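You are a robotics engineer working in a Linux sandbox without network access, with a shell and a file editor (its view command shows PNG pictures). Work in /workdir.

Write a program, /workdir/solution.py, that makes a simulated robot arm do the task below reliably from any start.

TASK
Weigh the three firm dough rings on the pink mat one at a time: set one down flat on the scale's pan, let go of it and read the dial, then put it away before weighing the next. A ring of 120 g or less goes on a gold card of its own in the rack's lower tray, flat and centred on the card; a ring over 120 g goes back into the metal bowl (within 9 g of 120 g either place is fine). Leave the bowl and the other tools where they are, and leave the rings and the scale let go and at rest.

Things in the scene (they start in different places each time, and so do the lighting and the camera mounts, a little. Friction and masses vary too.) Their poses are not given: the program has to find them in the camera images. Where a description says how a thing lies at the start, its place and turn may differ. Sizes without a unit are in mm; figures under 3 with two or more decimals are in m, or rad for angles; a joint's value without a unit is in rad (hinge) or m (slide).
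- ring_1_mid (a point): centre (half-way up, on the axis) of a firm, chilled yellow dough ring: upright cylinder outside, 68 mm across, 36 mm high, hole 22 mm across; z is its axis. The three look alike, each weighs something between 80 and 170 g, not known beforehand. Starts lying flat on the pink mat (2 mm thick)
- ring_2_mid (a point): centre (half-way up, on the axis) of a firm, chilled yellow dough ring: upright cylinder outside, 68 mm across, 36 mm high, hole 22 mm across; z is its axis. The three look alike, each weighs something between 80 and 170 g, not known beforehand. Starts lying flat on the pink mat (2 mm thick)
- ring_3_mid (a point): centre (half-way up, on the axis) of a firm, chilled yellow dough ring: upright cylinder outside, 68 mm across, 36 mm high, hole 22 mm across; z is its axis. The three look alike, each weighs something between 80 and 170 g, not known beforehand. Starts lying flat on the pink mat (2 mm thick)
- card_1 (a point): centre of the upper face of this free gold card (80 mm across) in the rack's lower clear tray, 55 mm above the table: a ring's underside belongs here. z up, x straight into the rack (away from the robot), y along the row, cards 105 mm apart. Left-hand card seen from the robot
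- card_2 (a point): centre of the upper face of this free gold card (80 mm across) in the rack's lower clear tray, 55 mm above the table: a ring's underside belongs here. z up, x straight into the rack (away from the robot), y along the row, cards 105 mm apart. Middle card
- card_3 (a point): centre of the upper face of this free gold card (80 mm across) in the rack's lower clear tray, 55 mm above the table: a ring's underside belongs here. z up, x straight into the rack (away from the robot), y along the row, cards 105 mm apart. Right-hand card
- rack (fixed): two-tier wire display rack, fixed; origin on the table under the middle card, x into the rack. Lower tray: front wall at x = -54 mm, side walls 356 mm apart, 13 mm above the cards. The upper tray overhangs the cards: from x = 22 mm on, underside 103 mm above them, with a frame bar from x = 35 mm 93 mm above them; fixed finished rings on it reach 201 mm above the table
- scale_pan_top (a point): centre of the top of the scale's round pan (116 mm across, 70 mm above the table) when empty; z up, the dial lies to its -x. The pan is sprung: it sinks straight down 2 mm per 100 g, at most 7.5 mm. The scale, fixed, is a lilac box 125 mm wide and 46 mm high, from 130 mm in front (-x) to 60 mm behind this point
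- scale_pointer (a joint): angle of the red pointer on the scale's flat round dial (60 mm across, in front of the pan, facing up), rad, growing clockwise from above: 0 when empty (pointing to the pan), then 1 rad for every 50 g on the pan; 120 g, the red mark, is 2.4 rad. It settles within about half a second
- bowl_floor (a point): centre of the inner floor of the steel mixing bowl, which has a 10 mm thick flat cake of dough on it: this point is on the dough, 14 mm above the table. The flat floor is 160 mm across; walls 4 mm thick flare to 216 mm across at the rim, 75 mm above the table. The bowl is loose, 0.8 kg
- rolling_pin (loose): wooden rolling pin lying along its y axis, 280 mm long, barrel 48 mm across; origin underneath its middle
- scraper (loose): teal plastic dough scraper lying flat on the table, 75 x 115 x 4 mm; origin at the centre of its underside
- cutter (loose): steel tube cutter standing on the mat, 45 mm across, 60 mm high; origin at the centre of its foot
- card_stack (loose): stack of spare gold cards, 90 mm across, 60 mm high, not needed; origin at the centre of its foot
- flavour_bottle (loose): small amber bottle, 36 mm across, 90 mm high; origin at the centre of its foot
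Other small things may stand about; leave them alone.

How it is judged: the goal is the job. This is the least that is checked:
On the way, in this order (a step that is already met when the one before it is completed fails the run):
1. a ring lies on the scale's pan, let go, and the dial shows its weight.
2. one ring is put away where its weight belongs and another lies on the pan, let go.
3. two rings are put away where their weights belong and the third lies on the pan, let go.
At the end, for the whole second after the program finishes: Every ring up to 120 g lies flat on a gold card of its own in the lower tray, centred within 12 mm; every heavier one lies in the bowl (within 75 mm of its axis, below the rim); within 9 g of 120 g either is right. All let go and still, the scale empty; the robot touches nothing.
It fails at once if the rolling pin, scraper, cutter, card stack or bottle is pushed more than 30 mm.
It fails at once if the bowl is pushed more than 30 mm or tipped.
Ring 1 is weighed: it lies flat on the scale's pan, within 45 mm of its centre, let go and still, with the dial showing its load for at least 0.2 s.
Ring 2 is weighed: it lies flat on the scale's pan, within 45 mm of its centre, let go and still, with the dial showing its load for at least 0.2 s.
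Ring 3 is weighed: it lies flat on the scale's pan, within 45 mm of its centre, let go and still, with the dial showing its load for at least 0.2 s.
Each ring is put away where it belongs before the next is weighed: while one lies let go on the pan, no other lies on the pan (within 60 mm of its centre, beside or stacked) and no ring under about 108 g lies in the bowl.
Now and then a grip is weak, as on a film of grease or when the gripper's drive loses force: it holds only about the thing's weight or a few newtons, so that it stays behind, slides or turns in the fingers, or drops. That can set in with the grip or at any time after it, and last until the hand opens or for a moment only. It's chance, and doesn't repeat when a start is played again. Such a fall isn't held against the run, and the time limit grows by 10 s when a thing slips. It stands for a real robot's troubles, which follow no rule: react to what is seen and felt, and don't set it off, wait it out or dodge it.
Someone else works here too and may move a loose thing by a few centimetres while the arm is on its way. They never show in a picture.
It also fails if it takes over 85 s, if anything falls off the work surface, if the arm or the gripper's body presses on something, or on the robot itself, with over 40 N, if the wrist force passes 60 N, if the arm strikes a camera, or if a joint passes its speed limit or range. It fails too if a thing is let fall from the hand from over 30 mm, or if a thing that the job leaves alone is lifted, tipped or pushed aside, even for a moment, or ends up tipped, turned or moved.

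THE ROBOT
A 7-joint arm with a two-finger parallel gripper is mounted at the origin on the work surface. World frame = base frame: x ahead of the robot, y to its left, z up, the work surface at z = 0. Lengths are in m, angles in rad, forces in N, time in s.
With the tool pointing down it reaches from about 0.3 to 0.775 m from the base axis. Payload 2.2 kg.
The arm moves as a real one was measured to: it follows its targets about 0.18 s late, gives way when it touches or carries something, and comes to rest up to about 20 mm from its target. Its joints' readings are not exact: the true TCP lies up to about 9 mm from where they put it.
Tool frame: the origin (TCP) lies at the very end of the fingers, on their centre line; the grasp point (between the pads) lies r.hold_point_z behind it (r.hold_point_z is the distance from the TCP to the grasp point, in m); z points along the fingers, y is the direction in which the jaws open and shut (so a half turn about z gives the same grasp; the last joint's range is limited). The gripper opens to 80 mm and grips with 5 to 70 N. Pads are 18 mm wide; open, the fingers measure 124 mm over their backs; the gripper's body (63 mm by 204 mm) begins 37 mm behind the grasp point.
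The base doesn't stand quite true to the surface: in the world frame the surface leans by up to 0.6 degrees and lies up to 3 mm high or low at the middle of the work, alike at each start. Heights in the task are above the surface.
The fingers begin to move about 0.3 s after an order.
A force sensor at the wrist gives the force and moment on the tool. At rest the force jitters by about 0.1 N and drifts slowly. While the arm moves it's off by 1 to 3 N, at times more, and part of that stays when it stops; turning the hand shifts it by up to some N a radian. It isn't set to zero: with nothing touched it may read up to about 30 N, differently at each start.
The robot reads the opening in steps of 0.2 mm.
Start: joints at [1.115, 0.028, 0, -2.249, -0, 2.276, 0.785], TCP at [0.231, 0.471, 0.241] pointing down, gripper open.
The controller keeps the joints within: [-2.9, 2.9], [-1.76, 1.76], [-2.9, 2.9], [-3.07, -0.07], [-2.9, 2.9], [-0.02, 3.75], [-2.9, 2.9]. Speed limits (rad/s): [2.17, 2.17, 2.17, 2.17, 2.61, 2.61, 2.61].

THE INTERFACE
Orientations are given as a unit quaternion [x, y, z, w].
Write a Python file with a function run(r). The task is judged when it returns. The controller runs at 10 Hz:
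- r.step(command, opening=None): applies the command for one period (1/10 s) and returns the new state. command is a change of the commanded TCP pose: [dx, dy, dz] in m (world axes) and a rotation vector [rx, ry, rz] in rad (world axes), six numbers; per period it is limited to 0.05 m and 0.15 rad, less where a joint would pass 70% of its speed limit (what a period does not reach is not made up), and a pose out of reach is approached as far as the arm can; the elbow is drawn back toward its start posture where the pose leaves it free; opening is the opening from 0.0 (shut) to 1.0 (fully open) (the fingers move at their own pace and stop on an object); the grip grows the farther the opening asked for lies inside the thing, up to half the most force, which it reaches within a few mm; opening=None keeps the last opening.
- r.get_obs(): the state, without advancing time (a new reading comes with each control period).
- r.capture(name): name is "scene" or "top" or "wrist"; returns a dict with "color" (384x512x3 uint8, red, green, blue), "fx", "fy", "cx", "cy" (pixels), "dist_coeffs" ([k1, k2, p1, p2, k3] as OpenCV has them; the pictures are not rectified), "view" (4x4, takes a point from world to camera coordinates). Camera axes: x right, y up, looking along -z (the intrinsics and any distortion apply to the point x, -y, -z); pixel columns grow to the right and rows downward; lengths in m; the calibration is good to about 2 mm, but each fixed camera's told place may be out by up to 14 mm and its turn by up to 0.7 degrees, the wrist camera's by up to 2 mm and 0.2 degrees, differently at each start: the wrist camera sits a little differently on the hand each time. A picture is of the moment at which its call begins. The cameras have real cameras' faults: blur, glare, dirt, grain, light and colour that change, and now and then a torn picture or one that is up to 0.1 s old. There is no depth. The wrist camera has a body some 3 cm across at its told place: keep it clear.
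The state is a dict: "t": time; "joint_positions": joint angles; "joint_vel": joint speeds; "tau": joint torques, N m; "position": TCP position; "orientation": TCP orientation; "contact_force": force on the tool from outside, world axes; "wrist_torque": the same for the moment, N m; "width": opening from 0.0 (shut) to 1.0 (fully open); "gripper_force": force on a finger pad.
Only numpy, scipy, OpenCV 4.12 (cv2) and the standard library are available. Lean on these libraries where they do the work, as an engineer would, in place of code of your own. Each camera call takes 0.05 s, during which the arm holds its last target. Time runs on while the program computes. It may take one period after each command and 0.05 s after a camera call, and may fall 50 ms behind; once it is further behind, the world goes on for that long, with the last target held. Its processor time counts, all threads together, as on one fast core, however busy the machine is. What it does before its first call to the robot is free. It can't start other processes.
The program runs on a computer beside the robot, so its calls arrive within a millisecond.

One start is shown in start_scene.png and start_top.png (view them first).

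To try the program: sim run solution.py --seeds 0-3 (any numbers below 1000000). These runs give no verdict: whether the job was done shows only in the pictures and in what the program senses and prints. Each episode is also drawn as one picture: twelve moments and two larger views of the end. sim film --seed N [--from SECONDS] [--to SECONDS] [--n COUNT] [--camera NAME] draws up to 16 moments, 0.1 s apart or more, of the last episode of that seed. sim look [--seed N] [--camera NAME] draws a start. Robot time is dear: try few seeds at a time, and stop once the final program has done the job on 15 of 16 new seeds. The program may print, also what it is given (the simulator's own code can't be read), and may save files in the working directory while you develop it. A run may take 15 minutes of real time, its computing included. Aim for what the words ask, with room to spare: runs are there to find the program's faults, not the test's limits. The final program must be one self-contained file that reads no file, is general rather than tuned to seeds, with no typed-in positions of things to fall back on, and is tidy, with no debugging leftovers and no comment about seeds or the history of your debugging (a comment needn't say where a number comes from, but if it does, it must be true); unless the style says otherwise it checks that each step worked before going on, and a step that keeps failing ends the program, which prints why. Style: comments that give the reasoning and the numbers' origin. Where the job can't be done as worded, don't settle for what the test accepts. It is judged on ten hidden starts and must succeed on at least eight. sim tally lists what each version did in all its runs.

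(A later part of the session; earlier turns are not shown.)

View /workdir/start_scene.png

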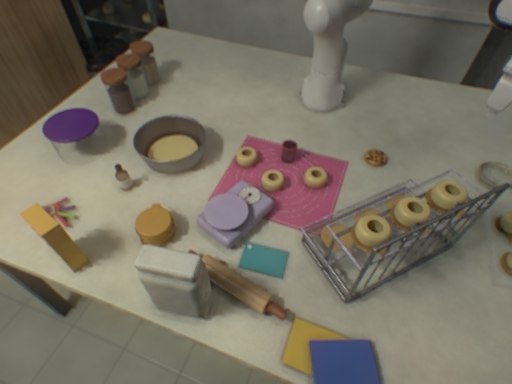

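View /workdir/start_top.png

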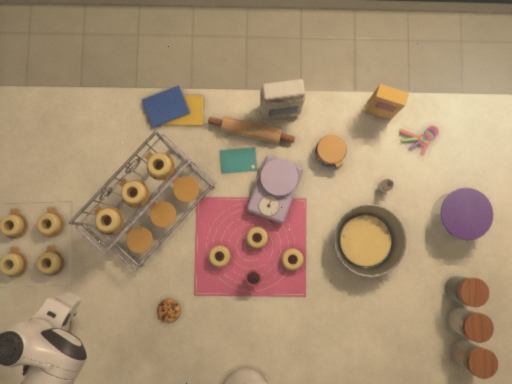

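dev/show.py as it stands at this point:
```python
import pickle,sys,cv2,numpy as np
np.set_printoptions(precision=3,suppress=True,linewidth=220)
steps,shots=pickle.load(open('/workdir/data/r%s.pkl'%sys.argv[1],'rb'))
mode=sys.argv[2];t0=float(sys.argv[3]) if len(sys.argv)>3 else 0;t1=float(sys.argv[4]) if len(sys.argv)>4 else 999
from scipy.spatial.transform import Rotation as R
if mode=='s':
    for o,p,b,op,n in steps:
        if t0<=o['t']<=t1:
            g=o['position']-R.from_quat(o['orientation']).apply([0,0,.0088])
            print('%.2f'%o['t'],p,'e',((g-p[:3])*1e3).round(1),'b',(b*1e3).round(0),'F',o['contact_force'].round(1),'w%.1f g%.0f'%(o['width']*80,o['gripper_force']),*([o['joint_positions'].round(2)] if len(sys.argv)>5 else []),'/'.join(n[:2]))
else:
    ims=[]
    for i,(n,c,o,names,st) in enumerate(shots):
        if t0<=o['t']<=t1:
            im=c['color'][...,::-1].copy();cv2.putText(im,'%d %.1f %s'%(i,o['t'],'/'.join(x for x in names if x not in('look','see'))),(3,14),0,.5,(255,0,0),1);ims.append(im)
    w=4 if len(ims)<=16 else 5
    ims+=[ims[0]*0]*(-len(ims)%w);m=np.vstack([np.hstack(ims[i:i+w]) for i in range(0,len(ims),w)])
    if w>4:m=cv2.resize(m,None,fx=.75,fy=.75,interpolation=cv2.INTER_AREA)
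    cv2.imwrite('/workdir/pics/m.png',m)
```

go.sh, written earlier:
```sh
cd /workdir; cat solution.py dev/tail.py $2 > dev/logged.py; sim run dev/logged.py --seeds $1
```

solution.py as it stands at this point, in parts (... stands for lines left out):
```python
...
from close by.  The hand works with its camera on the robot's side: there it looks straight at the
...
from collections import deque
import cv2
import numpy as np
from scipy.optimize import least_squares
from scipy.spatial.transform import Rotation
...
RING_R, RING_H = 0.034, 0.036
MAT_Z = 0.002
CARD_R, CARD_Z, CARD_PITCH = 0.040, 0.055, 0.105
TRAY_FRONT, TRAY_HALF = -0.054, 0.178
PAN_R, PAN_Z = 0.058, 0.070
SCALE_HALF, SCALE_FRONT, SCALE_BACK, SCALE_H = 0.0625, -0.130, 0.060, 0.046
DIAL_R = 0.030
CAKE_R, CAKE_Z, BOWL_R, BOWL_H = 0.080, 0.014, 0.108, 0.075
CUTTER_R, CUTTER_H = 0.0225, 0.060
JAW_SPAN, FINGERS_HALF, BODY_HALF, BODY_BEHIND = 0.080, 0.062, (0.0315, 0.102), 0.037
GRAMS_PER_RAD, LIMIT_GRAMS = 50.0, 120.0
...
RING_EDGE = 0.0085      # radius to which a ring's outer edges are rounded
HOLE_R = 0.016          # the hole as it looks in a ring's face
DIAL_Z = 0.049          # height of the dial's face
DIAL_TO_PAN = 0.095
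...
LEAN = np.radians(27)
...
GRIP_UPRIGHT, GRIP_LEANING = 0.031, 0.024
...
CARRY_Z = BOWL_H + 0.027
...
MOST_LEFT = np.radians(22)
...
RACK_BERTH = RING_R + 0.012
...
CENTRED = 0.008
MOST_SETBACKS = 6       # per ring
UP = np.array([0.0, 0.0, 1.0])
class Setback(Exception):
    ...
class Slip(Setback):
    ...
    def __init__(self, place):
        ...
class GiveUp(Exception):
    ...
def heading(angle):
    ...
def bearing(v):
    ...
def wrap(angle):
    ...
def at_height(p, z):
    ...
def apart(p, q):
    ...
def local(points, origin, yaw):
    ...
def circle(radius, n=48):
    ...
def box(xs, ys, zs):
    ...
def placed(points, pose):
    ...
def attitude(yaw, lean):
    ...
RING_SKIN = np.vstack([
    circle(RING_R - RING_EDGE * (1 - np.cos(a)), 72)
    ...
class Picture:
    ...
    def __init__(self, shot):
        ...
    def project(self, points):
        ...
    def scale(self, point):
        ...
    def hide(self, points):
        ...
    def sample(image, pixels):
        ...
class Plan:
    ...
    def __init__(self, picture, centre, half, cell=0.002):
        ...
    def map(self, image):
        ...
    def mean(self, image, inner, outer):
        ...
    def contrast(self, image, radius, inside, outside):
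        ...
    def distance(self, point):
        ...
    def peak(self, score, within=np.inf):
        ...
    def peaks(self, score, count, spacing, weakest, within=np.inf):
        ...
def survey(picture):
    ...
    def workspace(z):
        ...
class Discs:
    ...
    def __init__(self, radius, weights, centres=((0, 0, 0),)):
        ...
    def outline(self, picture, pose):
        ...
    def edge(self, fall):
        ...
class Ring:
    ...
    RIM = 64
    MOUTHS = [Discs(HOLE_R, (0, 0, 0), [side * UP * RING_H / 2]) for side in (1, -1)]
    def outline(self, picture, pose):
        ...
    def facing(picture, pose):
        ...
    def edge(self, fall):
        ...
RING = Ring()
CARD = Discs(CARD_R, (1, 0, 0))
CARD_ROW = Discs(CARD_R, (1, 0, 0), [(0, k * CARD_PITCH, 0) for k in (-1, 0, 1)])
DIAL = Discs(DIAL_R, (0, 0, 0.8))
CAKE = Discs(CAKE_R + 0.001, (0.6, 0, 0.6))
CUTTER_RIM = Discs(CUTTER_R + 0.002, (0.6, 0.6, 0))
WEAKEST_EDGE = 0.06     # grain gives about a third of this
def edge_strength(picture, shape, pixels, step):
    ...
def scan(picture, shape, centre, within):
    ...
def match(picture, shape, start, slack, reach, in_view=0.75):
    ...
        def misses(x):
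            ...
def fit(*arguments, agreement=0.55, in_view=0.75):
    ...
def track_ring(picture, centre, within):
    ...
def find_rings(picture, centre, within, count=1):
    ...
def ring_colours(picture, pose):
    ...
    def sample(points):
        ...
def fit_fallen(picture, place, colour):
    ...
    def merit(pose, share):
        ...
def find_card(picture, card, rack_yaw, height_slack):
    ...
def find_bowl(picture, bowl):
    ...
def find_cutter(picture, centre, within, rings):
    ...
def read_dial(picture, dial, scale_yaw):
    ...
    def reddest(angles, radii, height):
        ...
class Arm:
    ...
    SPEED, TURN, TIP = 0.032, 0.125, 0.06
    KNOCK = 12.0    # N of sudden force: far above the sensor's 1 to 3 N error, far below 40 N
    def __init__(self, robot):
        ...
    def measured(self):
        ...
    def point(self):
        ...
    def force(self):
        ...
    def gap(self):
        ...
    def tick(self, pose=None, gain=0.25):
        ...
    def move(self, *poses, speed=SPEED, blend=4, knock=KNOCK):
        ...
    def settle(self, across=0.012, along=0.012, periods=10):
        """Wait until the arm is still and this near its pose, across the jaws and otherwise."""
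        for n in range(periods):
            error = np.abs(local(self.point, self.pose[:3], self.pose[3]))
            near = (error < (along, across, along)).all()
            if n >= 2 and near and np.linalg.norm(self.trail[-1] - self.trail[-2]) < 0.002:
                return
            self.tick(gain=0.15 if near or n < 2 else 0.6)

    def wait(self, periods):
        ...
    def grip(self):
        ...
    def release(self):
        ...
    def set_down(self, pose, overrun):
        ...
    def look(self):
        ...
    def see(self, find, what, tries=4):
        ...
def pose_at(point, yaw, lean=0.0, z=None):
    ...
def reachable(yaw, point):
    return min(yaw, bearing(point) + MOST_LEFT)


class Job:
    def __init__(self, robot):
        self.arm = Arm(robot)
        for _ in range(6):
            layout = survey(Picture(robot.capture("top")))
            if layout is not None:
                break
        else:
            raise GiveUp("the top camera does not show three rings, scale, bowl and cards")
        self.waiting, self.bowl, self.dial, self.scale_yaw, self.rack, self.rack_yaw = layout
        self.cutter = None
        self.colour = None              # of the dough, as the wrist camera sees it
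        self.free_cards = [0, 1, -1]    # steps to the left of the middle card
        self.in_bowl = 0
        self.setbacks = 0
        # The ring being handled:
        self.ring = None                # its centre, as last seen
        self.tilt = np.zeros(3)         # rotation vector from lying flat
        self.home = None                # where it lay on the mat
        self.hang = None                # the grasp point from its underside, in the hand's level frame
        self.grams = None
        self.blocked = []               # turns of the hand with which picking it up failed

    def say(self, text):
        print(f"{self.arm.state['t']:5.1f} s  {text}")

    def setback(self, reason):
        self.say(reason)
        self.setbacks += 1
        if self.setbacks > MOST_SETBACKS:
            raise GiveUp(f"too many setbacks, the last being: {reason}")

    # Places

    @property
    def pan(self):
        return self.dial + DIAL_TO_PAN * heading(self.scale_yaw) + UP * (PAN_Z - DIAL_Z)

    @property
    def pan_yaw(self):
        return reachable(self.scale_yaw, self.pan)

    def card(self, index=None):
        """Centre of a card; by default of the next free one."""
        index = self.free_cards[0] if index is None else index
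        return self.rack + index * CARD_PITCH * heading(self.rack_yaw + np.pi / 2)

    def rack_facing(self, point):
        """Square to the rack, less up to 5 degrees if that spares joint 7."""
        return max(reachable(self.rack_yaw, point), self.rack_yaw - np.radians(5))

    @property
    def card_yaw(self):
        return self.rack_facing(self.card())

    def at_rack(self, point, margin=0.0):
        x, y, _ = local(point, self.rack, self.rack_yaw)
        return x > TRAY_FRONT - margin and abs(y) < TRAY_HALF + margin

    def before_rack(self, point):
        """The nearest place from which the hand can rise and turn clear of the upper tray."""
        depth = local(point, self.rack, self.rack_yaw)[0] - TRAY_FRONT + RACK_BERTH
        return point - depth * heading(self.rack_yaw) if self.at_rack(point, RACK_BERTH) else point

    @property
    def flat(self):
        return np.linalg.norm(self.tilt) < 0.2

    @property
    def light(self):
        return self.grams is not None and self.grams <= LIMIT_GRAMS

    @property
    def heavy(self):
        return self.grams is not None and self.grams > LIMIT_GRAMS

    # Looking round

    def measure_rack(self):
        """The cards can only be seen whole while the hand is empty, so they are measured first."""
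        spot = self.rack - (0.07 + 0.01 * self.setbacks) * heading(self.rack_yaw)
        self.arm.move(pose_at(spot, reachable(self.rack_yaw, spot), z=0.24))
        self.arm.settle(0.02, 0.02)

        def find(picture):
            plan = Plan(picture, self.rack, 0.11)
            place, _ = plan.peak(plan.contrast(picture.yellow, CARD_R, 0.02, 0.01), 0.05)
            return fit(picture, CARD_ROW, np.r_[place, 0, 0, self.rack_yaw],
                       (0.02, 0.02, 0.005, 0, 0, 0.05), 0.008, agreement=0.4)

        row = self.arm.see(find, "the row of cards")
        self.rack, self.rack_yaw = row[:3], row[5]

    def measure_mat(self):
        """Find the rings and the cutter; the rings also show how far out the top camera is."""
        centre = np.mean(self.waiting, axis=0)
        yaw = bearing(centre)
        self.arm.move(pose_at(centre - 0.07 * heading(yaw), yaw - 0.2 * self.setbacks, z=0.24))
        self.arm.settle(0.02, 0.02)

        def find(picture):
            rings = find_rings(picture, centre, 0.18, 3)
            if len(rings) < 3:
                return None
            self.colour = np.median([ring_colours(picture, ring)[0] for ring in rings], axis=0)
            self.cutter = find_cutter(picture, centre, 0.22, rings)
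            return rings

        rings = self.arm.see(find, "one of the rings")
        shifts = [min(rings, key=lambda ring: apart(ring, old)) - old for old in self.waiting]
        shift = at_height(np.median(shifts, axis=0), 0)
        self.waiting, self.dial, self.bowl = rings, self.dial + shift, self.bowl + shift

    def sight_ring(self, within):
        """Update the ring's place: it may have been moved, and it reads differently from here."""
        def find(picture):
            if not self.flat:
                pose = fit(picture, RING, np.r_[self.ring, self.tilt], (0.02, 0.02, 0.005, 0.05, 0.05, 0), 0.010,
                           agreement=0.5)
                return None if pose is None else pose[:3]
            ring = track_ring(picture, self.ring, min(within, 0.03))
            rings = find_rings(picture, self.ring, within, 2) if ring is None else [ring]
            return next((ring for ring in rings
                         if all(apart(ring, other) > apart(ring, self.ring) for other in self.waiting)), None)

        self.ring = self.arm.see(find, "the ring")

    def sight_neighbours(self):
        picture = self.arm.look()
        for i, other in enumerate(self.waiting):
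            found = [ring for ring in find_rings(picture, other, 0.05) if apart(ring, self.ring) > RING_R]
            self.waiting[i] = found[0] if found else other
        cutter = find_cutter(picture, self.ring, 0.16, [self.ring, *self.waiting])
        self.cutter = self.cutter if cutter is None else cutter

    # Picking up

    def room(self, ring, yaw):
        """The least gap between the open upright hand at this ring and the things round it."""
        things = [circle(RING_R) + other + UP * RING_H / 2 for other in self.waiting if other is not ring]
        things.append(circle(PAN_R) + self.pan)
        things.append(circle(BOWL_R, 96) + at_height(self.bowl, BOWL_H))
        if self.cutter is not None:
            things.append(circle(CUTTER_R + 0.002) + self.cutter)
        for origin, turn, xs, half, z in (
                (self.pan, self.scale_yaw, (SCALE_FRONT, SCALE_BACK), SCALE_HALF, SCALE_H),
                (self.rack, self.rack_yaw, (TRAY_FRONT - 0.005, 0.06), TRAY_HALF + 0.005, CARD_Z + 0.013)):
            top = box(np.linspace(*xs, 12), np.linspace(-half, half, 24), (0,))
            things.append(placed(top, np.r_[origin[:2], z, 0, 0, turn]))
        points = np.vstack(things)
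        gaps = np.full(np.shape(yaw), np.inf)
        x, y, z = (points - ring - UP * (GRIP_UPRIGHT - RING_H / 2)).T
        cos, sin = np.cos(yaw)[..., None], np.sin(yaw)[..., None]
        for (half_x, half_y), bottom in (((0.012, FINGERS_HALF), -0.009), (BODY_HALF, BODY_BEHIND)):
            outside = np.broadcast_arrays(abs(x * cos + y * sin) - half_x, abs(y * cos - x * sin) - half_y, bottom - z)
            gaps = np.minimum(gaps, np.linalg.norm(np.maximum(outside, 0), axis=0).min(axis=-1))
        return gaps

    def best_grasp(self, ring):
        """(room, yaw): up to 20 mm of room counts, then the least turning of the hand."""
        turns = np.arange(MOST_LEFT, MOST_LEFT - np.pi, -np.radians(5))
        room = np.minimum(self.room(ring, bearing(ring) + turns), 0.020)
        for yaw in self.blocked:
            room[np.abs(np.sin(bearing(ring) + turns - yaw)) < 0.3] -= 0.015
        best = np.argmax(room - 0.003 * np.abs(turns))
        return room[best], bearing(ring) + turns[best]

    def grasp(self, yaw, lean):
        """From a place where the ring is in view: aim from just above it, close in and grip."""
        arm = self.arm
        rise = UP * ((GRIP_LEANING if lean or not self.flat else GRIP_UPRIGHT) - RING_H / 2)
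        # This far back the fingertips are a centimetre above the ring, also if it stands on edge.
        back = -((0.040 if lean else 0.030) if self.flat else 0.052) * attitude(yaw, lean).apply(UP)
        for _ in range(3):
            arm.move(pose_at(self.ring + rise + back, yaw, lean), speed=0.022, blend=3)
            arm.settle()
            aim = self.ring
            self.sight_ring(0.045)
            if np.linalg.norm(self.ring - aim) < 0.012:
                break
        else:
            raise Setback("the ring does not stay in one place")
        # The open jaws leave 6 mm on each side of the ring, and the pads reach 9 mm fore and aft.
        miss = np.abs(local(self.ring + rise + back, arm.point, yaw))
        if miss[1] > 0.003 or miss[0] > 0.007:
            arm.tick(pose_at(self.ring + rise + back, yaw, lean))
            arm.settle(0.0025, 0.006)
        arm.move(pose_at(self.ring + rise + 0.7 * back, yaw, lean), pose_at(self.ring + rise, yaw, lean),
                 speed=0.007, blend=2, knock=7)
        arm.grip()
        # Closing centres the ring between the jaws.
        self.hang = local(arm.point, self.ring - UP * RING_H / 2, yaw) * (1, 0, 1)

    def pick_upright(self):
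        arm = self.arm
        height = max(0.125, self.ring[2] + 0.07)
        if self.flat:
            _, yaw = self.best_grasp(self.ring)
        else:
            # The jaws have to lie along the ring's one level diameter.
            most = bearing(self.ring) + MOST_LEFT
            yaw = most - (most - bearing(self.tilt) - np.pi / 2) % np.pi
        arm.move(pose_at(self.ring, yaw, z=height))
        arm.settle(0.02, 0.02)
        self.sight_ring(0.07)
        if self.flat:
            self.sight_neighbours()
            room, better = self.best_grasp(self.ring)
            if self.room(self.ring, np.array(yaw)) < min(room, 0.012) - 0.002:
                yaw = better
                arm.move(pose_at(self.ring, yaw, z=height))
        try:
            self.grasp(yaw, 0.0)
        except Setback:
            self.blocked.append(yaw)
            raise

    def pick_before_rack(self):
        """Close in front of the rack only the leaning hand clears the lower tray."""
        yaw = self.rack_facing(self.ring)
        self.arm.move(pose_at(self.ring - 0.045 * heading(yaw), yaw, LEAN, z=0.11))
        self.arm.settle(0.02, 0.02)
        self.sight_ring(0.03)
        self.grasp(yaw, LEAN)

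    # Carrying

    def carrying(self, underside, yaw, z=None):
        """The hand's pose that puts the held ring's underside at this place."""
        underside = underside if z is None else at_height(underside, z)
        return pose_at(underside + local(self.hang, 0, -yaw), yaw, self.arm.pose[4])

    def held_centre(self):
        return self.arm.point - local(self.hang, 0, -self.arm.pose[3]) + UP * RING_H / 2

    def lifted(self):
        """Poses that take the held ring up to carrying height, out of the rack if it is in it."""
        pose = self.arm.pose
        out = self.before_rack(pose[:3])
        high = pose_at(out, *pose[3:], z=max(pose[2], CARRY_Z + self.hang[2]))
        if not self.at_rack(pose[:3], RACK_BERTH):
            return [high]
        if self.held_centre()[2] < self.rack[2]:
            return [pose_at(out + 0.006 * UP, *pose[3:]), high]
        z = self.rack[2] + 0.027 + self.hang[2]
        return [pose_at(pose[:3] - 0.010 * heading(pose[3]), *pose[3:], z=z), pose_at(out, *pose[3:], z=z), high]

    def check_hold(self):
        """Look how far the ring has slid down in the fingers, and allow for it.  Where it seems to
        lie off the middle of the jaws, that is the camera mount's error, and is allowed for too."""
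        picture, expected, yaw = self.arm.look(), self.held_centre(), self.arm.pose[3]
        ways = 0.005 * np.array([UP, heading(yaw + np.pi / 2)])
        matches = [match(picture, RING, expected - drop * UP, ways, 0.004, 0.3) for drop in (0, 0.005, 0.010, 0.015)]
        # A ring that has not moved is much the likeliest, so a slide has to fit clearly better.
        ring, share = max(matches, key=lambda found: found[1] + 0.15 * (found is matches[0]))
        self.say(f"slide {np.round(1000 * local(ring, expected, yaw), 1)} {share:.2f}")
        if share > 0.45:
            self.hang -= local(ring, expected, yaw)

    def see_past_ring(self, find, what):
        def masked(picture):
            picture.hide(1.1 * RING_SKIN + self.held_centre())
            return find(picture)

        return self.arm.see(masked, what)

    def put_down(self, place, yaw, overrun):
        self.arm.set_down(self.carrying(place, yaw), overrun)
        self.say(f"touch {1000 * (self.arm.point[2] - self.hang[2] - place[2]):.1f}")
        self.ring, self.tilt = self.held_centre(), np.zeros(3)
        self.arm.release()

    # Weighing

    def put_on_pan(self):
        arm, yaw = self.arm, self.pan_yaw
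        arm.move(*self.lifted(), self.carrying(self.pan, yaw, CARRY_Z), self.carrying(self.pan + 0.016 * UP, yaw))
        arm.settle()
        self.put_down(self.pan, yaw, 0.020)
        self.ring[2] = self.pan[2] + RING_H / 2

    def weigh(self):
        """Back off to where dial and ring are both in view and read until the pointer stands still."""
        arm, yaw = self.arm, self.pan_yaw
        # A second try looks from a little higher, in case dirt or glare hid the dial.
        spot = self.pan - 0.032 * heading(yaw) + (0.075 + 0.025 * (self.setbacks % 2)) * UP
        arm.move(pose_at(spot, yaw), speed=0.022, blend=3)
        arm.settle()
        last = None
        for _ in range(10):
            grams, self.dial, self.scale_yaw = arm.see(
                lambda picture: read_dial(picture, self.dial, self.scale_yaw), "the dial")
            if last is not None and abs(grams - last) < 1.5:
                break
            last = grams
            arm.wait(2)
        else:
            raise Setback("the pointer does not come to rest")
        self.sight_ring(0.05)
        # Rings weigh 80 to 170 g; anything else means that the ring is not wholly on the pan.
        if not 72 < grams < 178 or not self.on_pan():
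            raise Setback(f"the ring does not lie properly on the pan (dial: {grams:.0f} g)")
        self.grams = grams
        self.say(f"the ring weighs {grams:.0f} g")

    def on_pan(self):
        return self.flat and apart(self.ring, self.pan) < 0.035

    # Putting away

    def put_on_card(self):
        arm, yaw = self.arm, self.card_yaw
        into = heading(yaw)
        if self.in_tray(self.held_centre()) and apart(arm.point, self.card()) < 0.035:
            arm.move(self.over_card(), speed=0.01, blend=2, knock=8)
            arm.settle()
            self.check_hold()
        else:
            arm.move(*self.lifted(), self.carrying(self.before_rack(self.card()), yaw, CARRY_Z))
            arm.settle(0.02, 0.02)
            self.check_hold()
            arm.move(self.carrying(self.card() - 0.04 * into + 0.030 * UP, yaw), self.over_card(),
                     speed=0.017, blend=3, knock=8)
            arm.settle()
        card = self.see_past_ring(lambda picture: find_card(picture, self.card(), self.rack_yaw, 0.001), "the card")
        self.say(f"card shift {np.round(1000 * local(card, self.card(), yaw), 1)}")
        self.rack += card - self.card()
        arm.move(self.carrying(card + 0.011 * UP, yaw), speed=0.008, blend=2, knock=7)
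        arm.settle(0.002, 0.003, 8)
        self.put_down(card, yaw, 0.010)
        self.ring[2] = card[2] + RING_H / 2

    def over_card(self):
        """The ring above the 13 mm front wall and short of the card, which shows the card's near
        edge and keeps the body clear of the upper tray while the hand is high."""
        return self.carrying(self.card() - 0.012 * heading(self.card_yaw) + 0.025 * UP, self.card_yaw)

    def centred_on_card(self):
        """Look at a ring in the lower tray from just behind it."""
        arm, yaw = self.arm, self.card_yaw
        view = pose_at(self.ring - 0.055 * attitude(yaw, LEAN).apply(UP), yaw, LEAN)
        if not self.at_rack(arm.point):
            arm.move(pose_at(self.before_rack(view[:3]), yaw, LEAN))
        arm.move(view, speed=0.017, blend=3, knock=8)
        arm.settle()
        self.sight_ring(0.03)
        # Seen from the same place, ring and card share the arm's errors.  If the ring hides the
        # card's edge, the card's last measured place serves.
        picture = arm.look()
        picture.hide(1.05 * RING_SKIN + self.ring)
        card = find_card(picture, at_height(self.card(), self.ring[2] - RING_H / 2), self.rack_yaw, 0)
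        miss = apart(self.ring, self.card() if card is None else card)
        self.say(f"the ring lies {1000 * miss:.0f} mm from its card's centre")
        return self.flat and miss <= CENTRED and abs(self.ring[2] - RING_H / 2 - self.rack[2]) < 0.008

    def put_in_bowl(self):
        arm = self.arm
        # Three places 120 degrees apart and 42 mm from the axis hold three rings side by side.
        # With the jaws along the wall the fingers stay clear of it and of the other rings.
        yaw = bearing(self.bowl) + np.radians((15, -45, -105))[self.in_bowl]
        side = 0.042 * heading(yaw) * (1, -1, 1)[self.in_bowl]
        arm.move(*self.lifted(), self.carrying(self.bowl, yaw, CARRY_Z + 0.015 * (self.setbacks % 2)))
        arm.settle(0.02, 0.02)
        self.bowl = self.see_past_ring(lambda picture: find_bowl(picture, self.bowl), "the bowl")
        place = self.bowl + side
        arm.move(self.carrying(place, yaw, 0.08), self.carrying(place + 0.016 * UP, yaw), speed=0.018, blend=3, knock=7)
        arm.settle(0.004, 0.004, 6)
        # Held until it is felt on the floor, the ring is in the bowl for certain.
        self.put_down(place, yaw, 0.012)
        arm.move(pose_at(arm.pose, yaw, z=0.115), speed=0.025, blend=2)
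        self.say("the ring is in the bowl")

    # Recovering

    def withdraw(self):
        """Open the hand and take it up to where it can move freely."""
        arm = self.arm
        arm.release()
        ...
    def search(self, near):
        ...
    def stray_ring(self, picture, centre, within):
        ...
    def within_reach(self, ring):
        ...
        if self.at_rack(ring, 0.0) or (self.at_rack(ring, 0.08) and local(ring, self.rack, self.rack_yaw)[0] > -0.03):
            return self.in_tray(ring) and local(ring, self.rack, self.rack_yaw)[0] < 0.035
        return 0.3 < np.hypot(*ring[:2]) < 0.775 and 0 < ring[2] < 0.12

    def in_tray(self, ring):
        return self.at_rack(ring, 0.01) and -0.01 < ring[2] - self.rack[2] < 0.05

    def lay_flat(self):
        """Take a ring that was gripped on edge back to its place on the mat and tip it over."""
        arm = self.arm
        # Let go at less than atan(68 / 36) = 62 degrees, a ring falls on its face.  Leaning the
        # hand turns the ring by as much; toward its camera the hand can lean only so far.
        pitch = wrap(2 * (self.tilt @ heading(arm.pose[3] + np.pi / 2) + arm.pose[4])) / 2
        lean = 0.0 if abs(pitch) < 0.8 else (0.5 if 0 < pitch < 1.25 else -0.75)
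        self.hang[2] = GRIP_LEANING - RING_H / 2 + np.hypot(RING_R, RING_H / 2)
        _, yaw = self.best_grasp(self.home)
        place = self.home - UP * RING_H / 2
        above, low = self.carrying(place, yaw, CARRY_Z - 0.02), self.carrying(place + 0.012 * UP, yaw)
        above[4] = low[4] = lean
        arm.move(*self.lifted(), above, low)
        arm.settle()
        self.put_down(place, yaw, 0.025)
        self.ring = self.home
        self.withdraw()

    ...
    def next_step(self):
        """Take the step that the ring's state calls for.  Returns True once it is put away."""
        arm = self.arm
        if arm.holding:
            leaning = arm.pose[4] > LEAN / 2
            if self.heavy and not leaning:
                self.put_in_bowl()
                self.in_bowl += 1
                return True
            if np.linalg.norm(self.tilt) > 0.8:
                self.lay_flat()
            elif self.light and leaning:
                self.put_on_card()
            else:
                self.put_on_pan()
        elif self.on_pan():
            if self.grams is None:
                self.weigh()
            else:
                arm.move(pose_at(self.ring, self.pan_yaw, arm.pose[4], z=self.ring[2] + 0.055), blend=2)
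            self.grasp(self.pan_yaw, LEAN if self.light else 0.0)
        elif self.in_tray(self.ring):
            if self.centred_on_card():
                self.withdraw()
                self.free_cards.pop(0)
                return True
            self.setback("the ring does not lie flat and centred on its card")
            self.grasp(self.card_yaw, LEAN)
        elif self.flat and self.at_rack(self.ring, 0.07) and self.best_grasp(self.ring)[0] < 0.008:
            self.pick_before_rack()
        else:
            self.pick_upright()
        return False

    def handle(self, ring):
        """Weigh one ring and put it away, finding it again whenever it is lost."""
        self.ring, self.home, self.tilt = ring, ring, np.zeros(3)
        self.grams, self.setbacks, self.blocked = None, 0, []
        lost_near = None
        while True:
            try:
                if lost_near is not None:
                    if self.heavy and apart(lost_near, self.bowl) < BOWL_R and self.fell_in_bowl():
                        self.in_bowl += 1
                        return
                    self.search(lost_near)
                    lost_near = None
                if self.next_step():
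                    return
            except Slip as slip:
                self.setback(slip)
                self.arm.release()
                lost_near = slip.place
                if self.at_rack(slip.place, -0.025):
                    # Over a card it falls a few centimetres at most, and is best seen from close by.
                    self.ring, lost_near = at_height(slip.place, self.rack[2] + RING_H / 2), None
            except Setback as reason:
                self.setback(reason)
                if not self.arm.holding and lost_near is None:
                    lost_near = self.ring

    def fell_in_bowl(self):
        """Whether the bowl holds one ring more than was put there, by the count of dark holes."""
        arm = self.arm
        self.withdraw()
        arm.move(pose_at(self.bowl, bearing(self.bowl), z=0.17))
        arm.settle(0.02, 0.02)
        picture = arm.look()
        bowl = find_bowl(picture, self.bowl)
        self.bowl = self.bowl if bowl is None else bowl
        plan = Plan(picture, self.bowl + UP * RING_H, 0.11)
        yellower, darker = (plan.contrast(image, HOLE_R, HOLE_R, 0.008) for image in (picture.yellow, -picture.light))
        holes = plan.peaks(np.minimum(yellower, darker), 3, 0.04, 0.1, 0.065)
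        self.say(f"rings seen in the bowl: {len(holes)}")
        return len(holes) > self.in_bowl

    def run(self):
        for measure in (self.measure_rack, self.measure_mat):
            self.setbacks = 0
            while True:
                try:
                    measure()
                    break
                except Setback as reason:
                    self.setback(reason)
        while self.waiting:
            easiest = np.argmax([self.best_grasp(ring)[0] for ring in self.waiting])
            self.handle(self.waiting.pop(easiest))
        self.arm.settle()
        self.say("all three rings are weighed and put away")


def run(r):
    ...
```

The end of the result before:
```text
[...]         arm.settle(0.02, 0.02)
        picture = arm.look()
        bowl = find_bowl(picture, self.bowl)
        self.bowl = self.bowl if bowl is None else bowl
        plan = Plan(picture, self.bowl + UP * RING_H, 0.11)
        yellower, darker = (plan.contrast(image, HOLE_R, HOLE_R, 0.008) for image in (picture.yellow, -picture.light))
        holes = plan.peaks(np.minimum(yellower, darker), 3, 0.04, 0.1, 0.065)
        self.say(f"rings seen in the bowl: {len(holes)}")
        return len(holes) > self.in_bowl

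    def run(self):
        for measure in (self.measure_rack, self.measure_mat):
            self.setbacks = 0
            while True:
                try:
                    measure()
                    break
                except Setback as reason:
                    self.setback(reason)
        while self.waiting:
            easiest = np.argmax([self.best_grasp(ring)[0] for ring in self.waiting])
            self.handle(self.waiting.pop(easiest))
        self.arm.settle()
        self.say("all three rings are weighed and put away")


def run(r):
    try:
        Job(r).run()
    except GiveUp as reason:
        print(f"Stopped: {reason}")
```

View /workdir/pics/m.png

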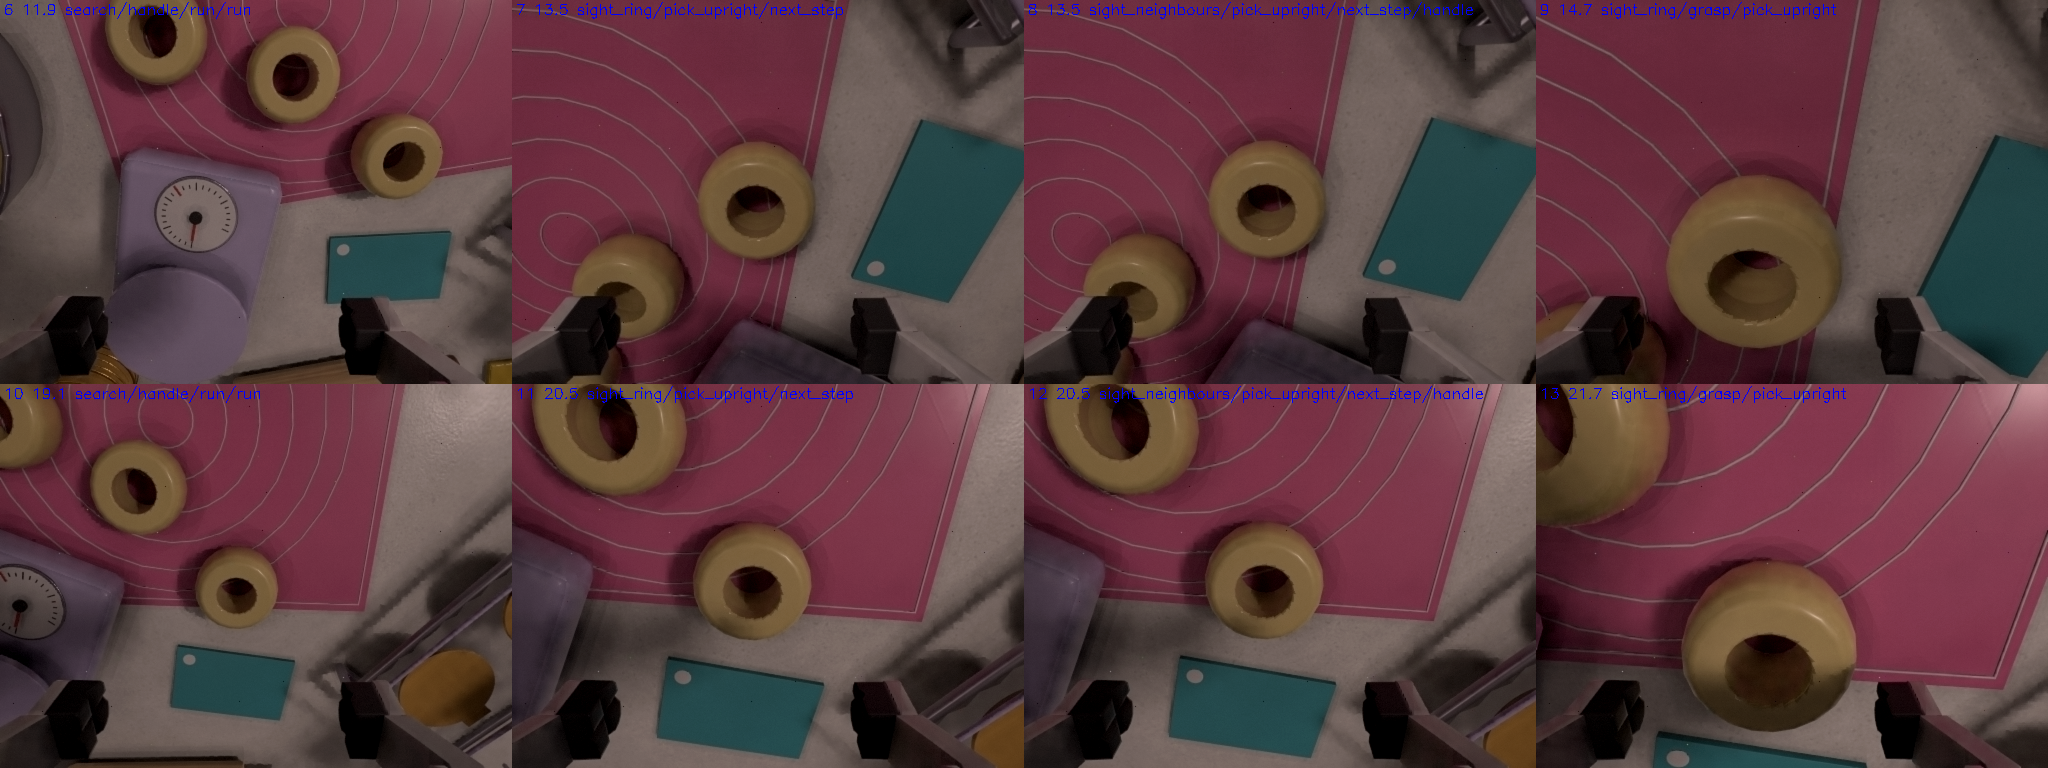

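```bash
cd /workdir; python3 - <<'E'
s=open('solution.py').read()
def rep(a,b,n=1):
    global s
    assert s.count(a)==n,(s.count(a),a);s=s.replace(a,b)
def cut(a,b,new):
    global s
    i=s.index(a);j=s.index(b,i);s=s[:i]+new+s[j:]
rep("        x, y, z = (points - ring - UP * (GRIP_UPRIGHT - RING_H / 2)).T\n","""        # From afar a ring may read lower than the table allows.
        x, y, z = (points - at_height(ring, max(ring[2] - RING_H / 2, 0) + GRIP_UPRIGHT)).T
""")
rep('''"""(room, yaw): up to 20 mm of room counts, then the least turning of the hand."""''','''"""(room, yaw): up to 20 mm of room counts, then little turning of the hand.  Jaws that lie
        along the arm are avoided, since friction makes the arm least exact in that direction."""''')
rep("room - 0.003 * np.abs(turns))","room - 0.003 * np.abs(turns) - 0.004 * np.sin(turns) ** 2)")
cut("        # The open jaws leave 6 mm","        arm.grip()",'''        # The open jaws leave 6 mm on each side of the ring, and the pads reach 9 mm fore and aft.
        # Friction shifts the hand as it starts down, so the aim is checked once more on the way.
        arm.move(pose_at(self.ring + rise + back * (1 - 0.008 / np.linalg.norm(back)), yaw, lean), speed=0.007, blend=1)
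        arm.settle(0.0022, 0.006, 12)
        arm.move(pose_at(self.ring + rise, yaw, lean), speed=0.007, blend=2, knock=7)
''')
rep("gain=0.15 if near or n < 2 else 0.6","gain=0.2 if near or n < 2 else 0.5")
rep("        self.in_bowl = 0\n","        self.in_bowl = []               # where rings lie, from the bowl's axis\n")
cut("    def put_in_bowl","    # Recovering",'''    def bowl_place(self):
        """(offset from the axis, yaw) of the first free place round the bowl's wall.

        Three rings fit side by side 42 mm from the axis, 73 mm apart.  With the jaws along the wall
        the fingers stay clear of it and of the other rings.
        """
        first = bearing(self.bowl) + np.radians(15)
        angles = first + np.radians(np.arange(0, 360, 2))
        gaps = [min([0.072] + [apart(0.042 * heading(a), other) for other in self.in_bowl]) for a in angles]
        angle = angles[np.argmax(gaps)]
        return 0.042 * heading(angle), first - (first - angle) % np.pi

    def put_in_bowl(self):
        arm = self.arm
        offset, yaw = self.bowl_place()
        arm.move(*self.lifted(), self.carrying(self.bowl, yaw, CARRY_Z + 0.015 * (self.setbacks % 2)))
        arm.settle(0.02, 0.02)
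        self.bowl = self.see_past_ring(lambda picture: find_bowl(picture, self.bowl), "the bowl")
        place = self.bowl + offset
        # A ring that has fallen in may be in the way; then the feeling starts above it.
        crowded = any(apart(offset, other) < 2 * RING_R for other in self.in_bowl)
        arm.move(self.carrying(place, yaw, 0.08), self.carrying(place + (0.016 + RING_H * crowded) * UP, yaw),
                 speed=0.018, blend=3, knock=7)
        arm.settle(0.004, 0.004, 6)
        # Held until it is felt to rest, the ring is in the bowl for certain.
        self.put_down(place, yaw, 0.012)
        self.in_bowl.append(offset)
        self.say("the ring is in the bowl")
        arm.move(pose_at(arm.pose, yaw, z=0.115), speed=0.025, blend=2)

''')
rep("""                self.put_in_bowl()
                self.in_bowl += 1
""","""                self.put_in_bowl()
""")
rep("""                    if self.heavy and apart(lost_near, self.bowl) < BOWL_R and self.fell_in_bowl():
                        self.in_bowl += 1
""","""                    if self.heavy and apart(lost_near, self.bowl) < BOWL_R + 0.06 and self.fell_in_bowl(lost_near):
                        self.say("the ring lies in the bowl, where it belongs")
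""")
a=s.index("    def fell_in_bowl");b=s.index("    def run(self)");f=s[a:b];s=s[:a]+s[b:]
f=f.replace("fell_in_bowl(self)","fell_in_bowl(self, dropped_at)")
f=f[:f.index('        self.say(f"rings seen')]+'''        if len(holes) > len(self.in_bowl):
            self.in_bowl = [at_height(hole - self.bowl, 0) for hole in holes]
            return True
        # Its hole may be hidden, but a ring that left the hand well inside the rim is nowhere else.
        if apart(dropped_at, self.bowl) < BOWL_R - RING_R - 0.02:
            self.in_bowl.append(at_height(dropped_at - self.bowl, 0))
            return True
        return False

'''
rep("    def lay_flat",f+"    def lay_flat")
rep("""        self.in_bowl.append(offset)
        self.say("the ring is in the bowl")
        arm.move(pose_at(arm.pose, yaw, z=0.115), speed=0.025, blend=2)
""","""        arm.move(pose_at(arm.pose, yaw, z=0.115), speed=0.025, blend=2)
        self.in_bowl.append(offset)
        self.say("the ring is in the bowl")
""")
open('solution.py','w').write(s)
E
cat > dev/edge.py <<'E'

def _test(self):
    self.measure_rack(); self.measure_mat(); arm = self.arm
    self.ring = self.home = self.waiting.pop(int(np.argmax([r[1] for r in self.waiting])))
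    self.pick_upright(); yaw = bearing(self.home)
    # regrasp leaning on a clear patch, then stand the ring on edge there
    arm.move(*self.lifted()); spot = np.array([0.47, 0.17, 0.0]); yaw = -0.3
    arm.move(self.carrying(spot, yaw, CARRY_Z), self.carrying(spot + .016 * UP, yaw)); arm.settle(); self.put_down(spot, yaw, .02)
    arm.move(pose_at(self.ring, yaw, z=.09)); self.grasp(yaw, .55)
    arm.move(pose_at(spot, yaw, .55, z=.09), pose_at(spot, yaw, -.95, z=.09), pose_at(spot, yaw, -.95, z=.05)); arm.settle()
    arm.set_down(pose_at(spot, yaw, -.95, z=.03), .01); arm.release()
    arm.move(pose_at(arm.point - .07 * attitude(yaw, -.95).apply(UP), yaw, -.95), speed=.015)
    self.say('set up'); home = self.home
    orig = self.next_step; first = [1]
    def ns():
        if first.pop() if first else 0:
            self.home = home; raise Slip(spot)
        if self.grams is not None: return True
        return orig()
    self.next_step = ns
    self.handle(spot + .03 * UP)
Job.run = _test
E
bash dev/go.sh 1 dev/edge.py
```

```text
seed 1: ran (21.24 s, 0.19 s of it while the program computed)
  peaks (forces smoothed over 0.04 s; joint_speed as a share of its limit): {'wrist_N': 12.4, 'joint_speed': 0.68}
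  printed:
     11.6 s  touch 4.0
    Traceback (most recent call last):
      File "/workdir/dev/logged.py", line 1252, in run
        try: _run(W())
             ~~~~^^^^^
      File "/workdir/dev/logged.py", line 1221, in run
        Job(r).run()
        ~~~~~~~~~~^^
      File "/workdir/dev/logged.py", line 1266, in _test
        arm.move(pose_at(spot, yaw, .55, z=.09), pose_at(spot, yaw, -.95, z=.09), pose_at(spot, yaw, -.95, z=.05)); arm.settle()
        ~~~~~~~~^^^^^^^^^^^^^^^^^^^^^^^^^^^^^^^^^^^^^^^^^^^^^^^^^^^^^^^^^^^^^^^^^^^^^^^^^^^^^^^^^^^^^^^^^^^^^^^^^^
      File "/workdir/dev/logged.py", line 574, in move
        raise Setback("the hand met something")
    program.Setback: the hand met something
    
    /workdir/data/r241837.pkl
seed 1 drawn, picture: /workdir/pics/film_15_1.png
1 run
```

```bash
cd /workdir; python3 dev/show.py 241837 s 17.5 21 q; sim film --seed 1 --from 15 --to 20.5 --n 8
```

View /workdir/pics/film_15_1.png

```text
17.54 [ 0.47   0.17   0.09  -0.3    0.041] e [ 1.4 -4.6 -1.6] b [ 4.  5. 10.] F [ 1.  -0.2 -3. ] w65.8 g35 [ 0.78  0.31 -0.4  -2.47  0.04  2.86 -1.67] move/_test
17.64 [ 0.47   0.17   0.09  -0.3   -0.019] e [ 1.  -3.1  0.4] b [ 4.  5. 11.] F [ 0.3 -1.  -3.4] w65.8 g35 [ 0.72  0.31 -0.34 -2.44  0.09  2.78 -1.73] move/_test
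17.74 [ 0.47   0.17   0.09  -0.3   -0.079] e [ 0.1 -1.1  1.7] b [ 4.  6. 10.] F [ 0.8  0.6 -3.5] w65.8 g35 [ 0.67  0.3  -0.29 -2.41  0.14  2.71 -1.78] move/_test
17.84 [ 0.47   0.17   0.09  -0.3   -0.139] e [-1.5  0.5  3.5] b [ 4.  6. 10.] F [ 1.6 -0.4 -3.3] w65.8 g35 [ 0.62  0.3  -0.26 -2.38  0.18  2.63 -1.83] move/_test
17.94 [ 0.47   0.17   0.09  -0.3   -0.199] e [-3.1  1.2  6.3] b [ 4.  5. 10.] F [ 1.9 -0.5 -3.8] w65.8 g35 [ 0.59  0.3  -0.23 -2.35  0.21  2.55 -1.86] move/_test
18.04 [ 0.47   0.17   0.09  -0.3   -0.259] e [-4.1  1.1  8.8] b [4. 5. 9.] F [ 1.5 -0.4 -3.6] w65.8 g35 [ 0.55  0.31 -0.21 -2.31  0.24  2.48 -1.89] move/_test
18.14 [ 0.47   0.17   0.09  -0.3   -0.319] e [-4.5  0.6  9.9] b [5. 5. 8.] F [ 1.8 -1.2 -3.3] w65.8 g35 [ 0.52  0.32 -0.19 -2.28  0.26  2.4  -1.92] move/_test
18.24 [ 0.47   0.17   0.09  -0.3   -0.379] e [-4.4  0.1  9.6] b [5. 5. 6.] F [ 2.1 -0.8 -2.9] w65.8 g35 [ 0.49  0.34 -0.17 -2.24  0.28  2.33 -1.95] move/_test
18.34 [ 0.47   0.17   0.09  -0.3   -0.439] e [-4.1 -0.2  8.3] b [6. 5. 5.] F [ 2.1 -0.8 -3.3] w65.8 g35 [ 0.46  0.37 -0.15 -2.2   0.29  2.26 -1.97] move/_test
18.44 [ 0.47   0.17   0.09  -0.3   -0.499] e [-3.7 -0.2  6.6] b [6. 5. 4.] F [ 1.3 -1.  -3.3] w65.8 g35 [ 0.43  0.4  -0.14 -2.15  0.31  2.19 -1.98] move/_test
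18.54 [ 0.47   0.17   0.09  -0.3   -0.559] e [-3.3 -0.   4.9] b [7. 5. 4.] F [ 1.  -1.5 -3.4] w65.8 g35 [ 0.4   0.43 -0.12 -2.1   0.32  2.12 -2.  ] move/_test
18.64 [ 0.47   0.17   0.09  -0.3   -0.619] e [-2.8  0.1  3.6] b [7. 5. 3.] F [ 2.  -1.6 -3.6] w65.8 g35 [ 0.37  0.46 -0.11 -2.06  0.33  2.04 -2.01] move/_test
18.74 [ 0.47   0.17   0.09  -0.3   -0.679] e [-2.4  0.3  2.6] b [8. 5. 3.] F [ 1.5 -1.8 -4. ] w65.8 g35 [ 0.35  0.49 -0.09 -2.01  0.34  1.97 -2.01] move/_test
18.84 [ 0.47   0.17   0.09  -0.3   -0.739] e [-2.   0.5  2. ] b [8. 5. 3.] F [ 1.7 -1.  -3.9] w65.8 g35 [ 0.32  0.52 -0.08 -1.96  0.35  1.9  -2.02] move/_test
18.94 [ 0.47   0.17   0.09  -0.3   -0.799] e [-1.7  0.6  1.5] b [8. 5. 2.] F [ 2.  -1.9 -4.6] w65.8 g35 [ 0.29  0.56 -0.06 -1.91  0.35  1.83 -2.03] move/_test
19.04 [ 0.47   0.17   0.09  -0.3   -0.859] e [-1.4  0.8  1.2] b [8. 5. 2.] F [ 1.7 -1.7 -4.8] w65.8 g35 [ 0.27  0.6  -0.05 -1.86  0.36  1.76 -2.03] move/_test
19.14 [ 0.47   0.17   0.082 -0.3   -0.904] e [-1.2  0.9  8.6] b [8. 5. 2.] F [ 1.7 -2.1 -4.8] w65.8 g35 [ 0.24  0.63 -0.03 -1.81  0.36  1.69 -2.03] move/_test
19.24 [ 0.47   0.17   0.072 -0.3   -0.934] e [-0.2  0.8 16. ] b [9. 5. 2.] F [ 2.8 -1.5 -4.1] w65.8 g35 [ 0.22  0.67 -0.02 -1.76  0.36  1.64 -2.03] move/_test
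19.34 [ 0.47   0.17   0.062 -0.3   -0.95 ] e [ 1.1  0.5 18.8] b [8. 5. 2.] F [ 2.  -1.3 -4.8] w65.8 g35 [ 0.2   0.71 -0.   -1.72  0.36  1.6  -2.03] move/_test
19.44 [ 0.47   0.17   0.052 -0.3   -0.95 ] e [ 2.   0.6 17.9] b [8. 5. 2.] F [ 2.6 -2.1 -4.5] w65.8 g35 [ 0.19  0.76  0.01 -1.69  0.36  1.59 -2.03] move/_test
19.54 [ 0.47  0.17  0.05 -0.3  -0.95] e [2.2 1.1 7.8] b [8. 5. 2.] F [  7.6 -12.2  17.4] w65.6 g35 [ 0.18  0.79  0.02 -1.66  0.36  1.59 -2.03] move/_test
19.64 [ 0.47   0.17   0.062 -0.3   -0.95 ] e [ 2.6  1.7 -5.1] b [8. 5. 2.] F [-0.2 -2.2  0.3] w65.8 g35 [ 0.16  0.81  0.03 -1.65  0.37  1.57 -2.05] move/_test
19.74 [ 0.47   0.17   0.072 -0.3   -0.934] e [  3.2   2.4 -14.9] b [8. 5. 2.] F [ 1.3 -2.  -5. ] w65.8 g35 [ 0.16  0.81  0.04 -1.65  0.37  1.57 -2.05] move/_test
19.84 [ 0.47   0.17   0.082 -0.3   -0.904] e [  4.2   3.7 -23.4] b [8. 5. 2.] F [ 2.3 -1.8 -5.8] w65.8 g35 [ 0.15  0.81  0.04 -1.64  0.37  1.57 -2.05] move/_test
19.94 [ 0.47   0.17   0.09  -0.3   -0.859] e [  6.5   5.3 -26.3] b [8. 5. 2.] F [ 1.6 -1.5 -5.9] w65.8 g35 [ 0.15  0.8   0.05 -1.64  0.37  1.57 -2.05] move/_test
picture: /workdir/pics/part_1_1.png
```

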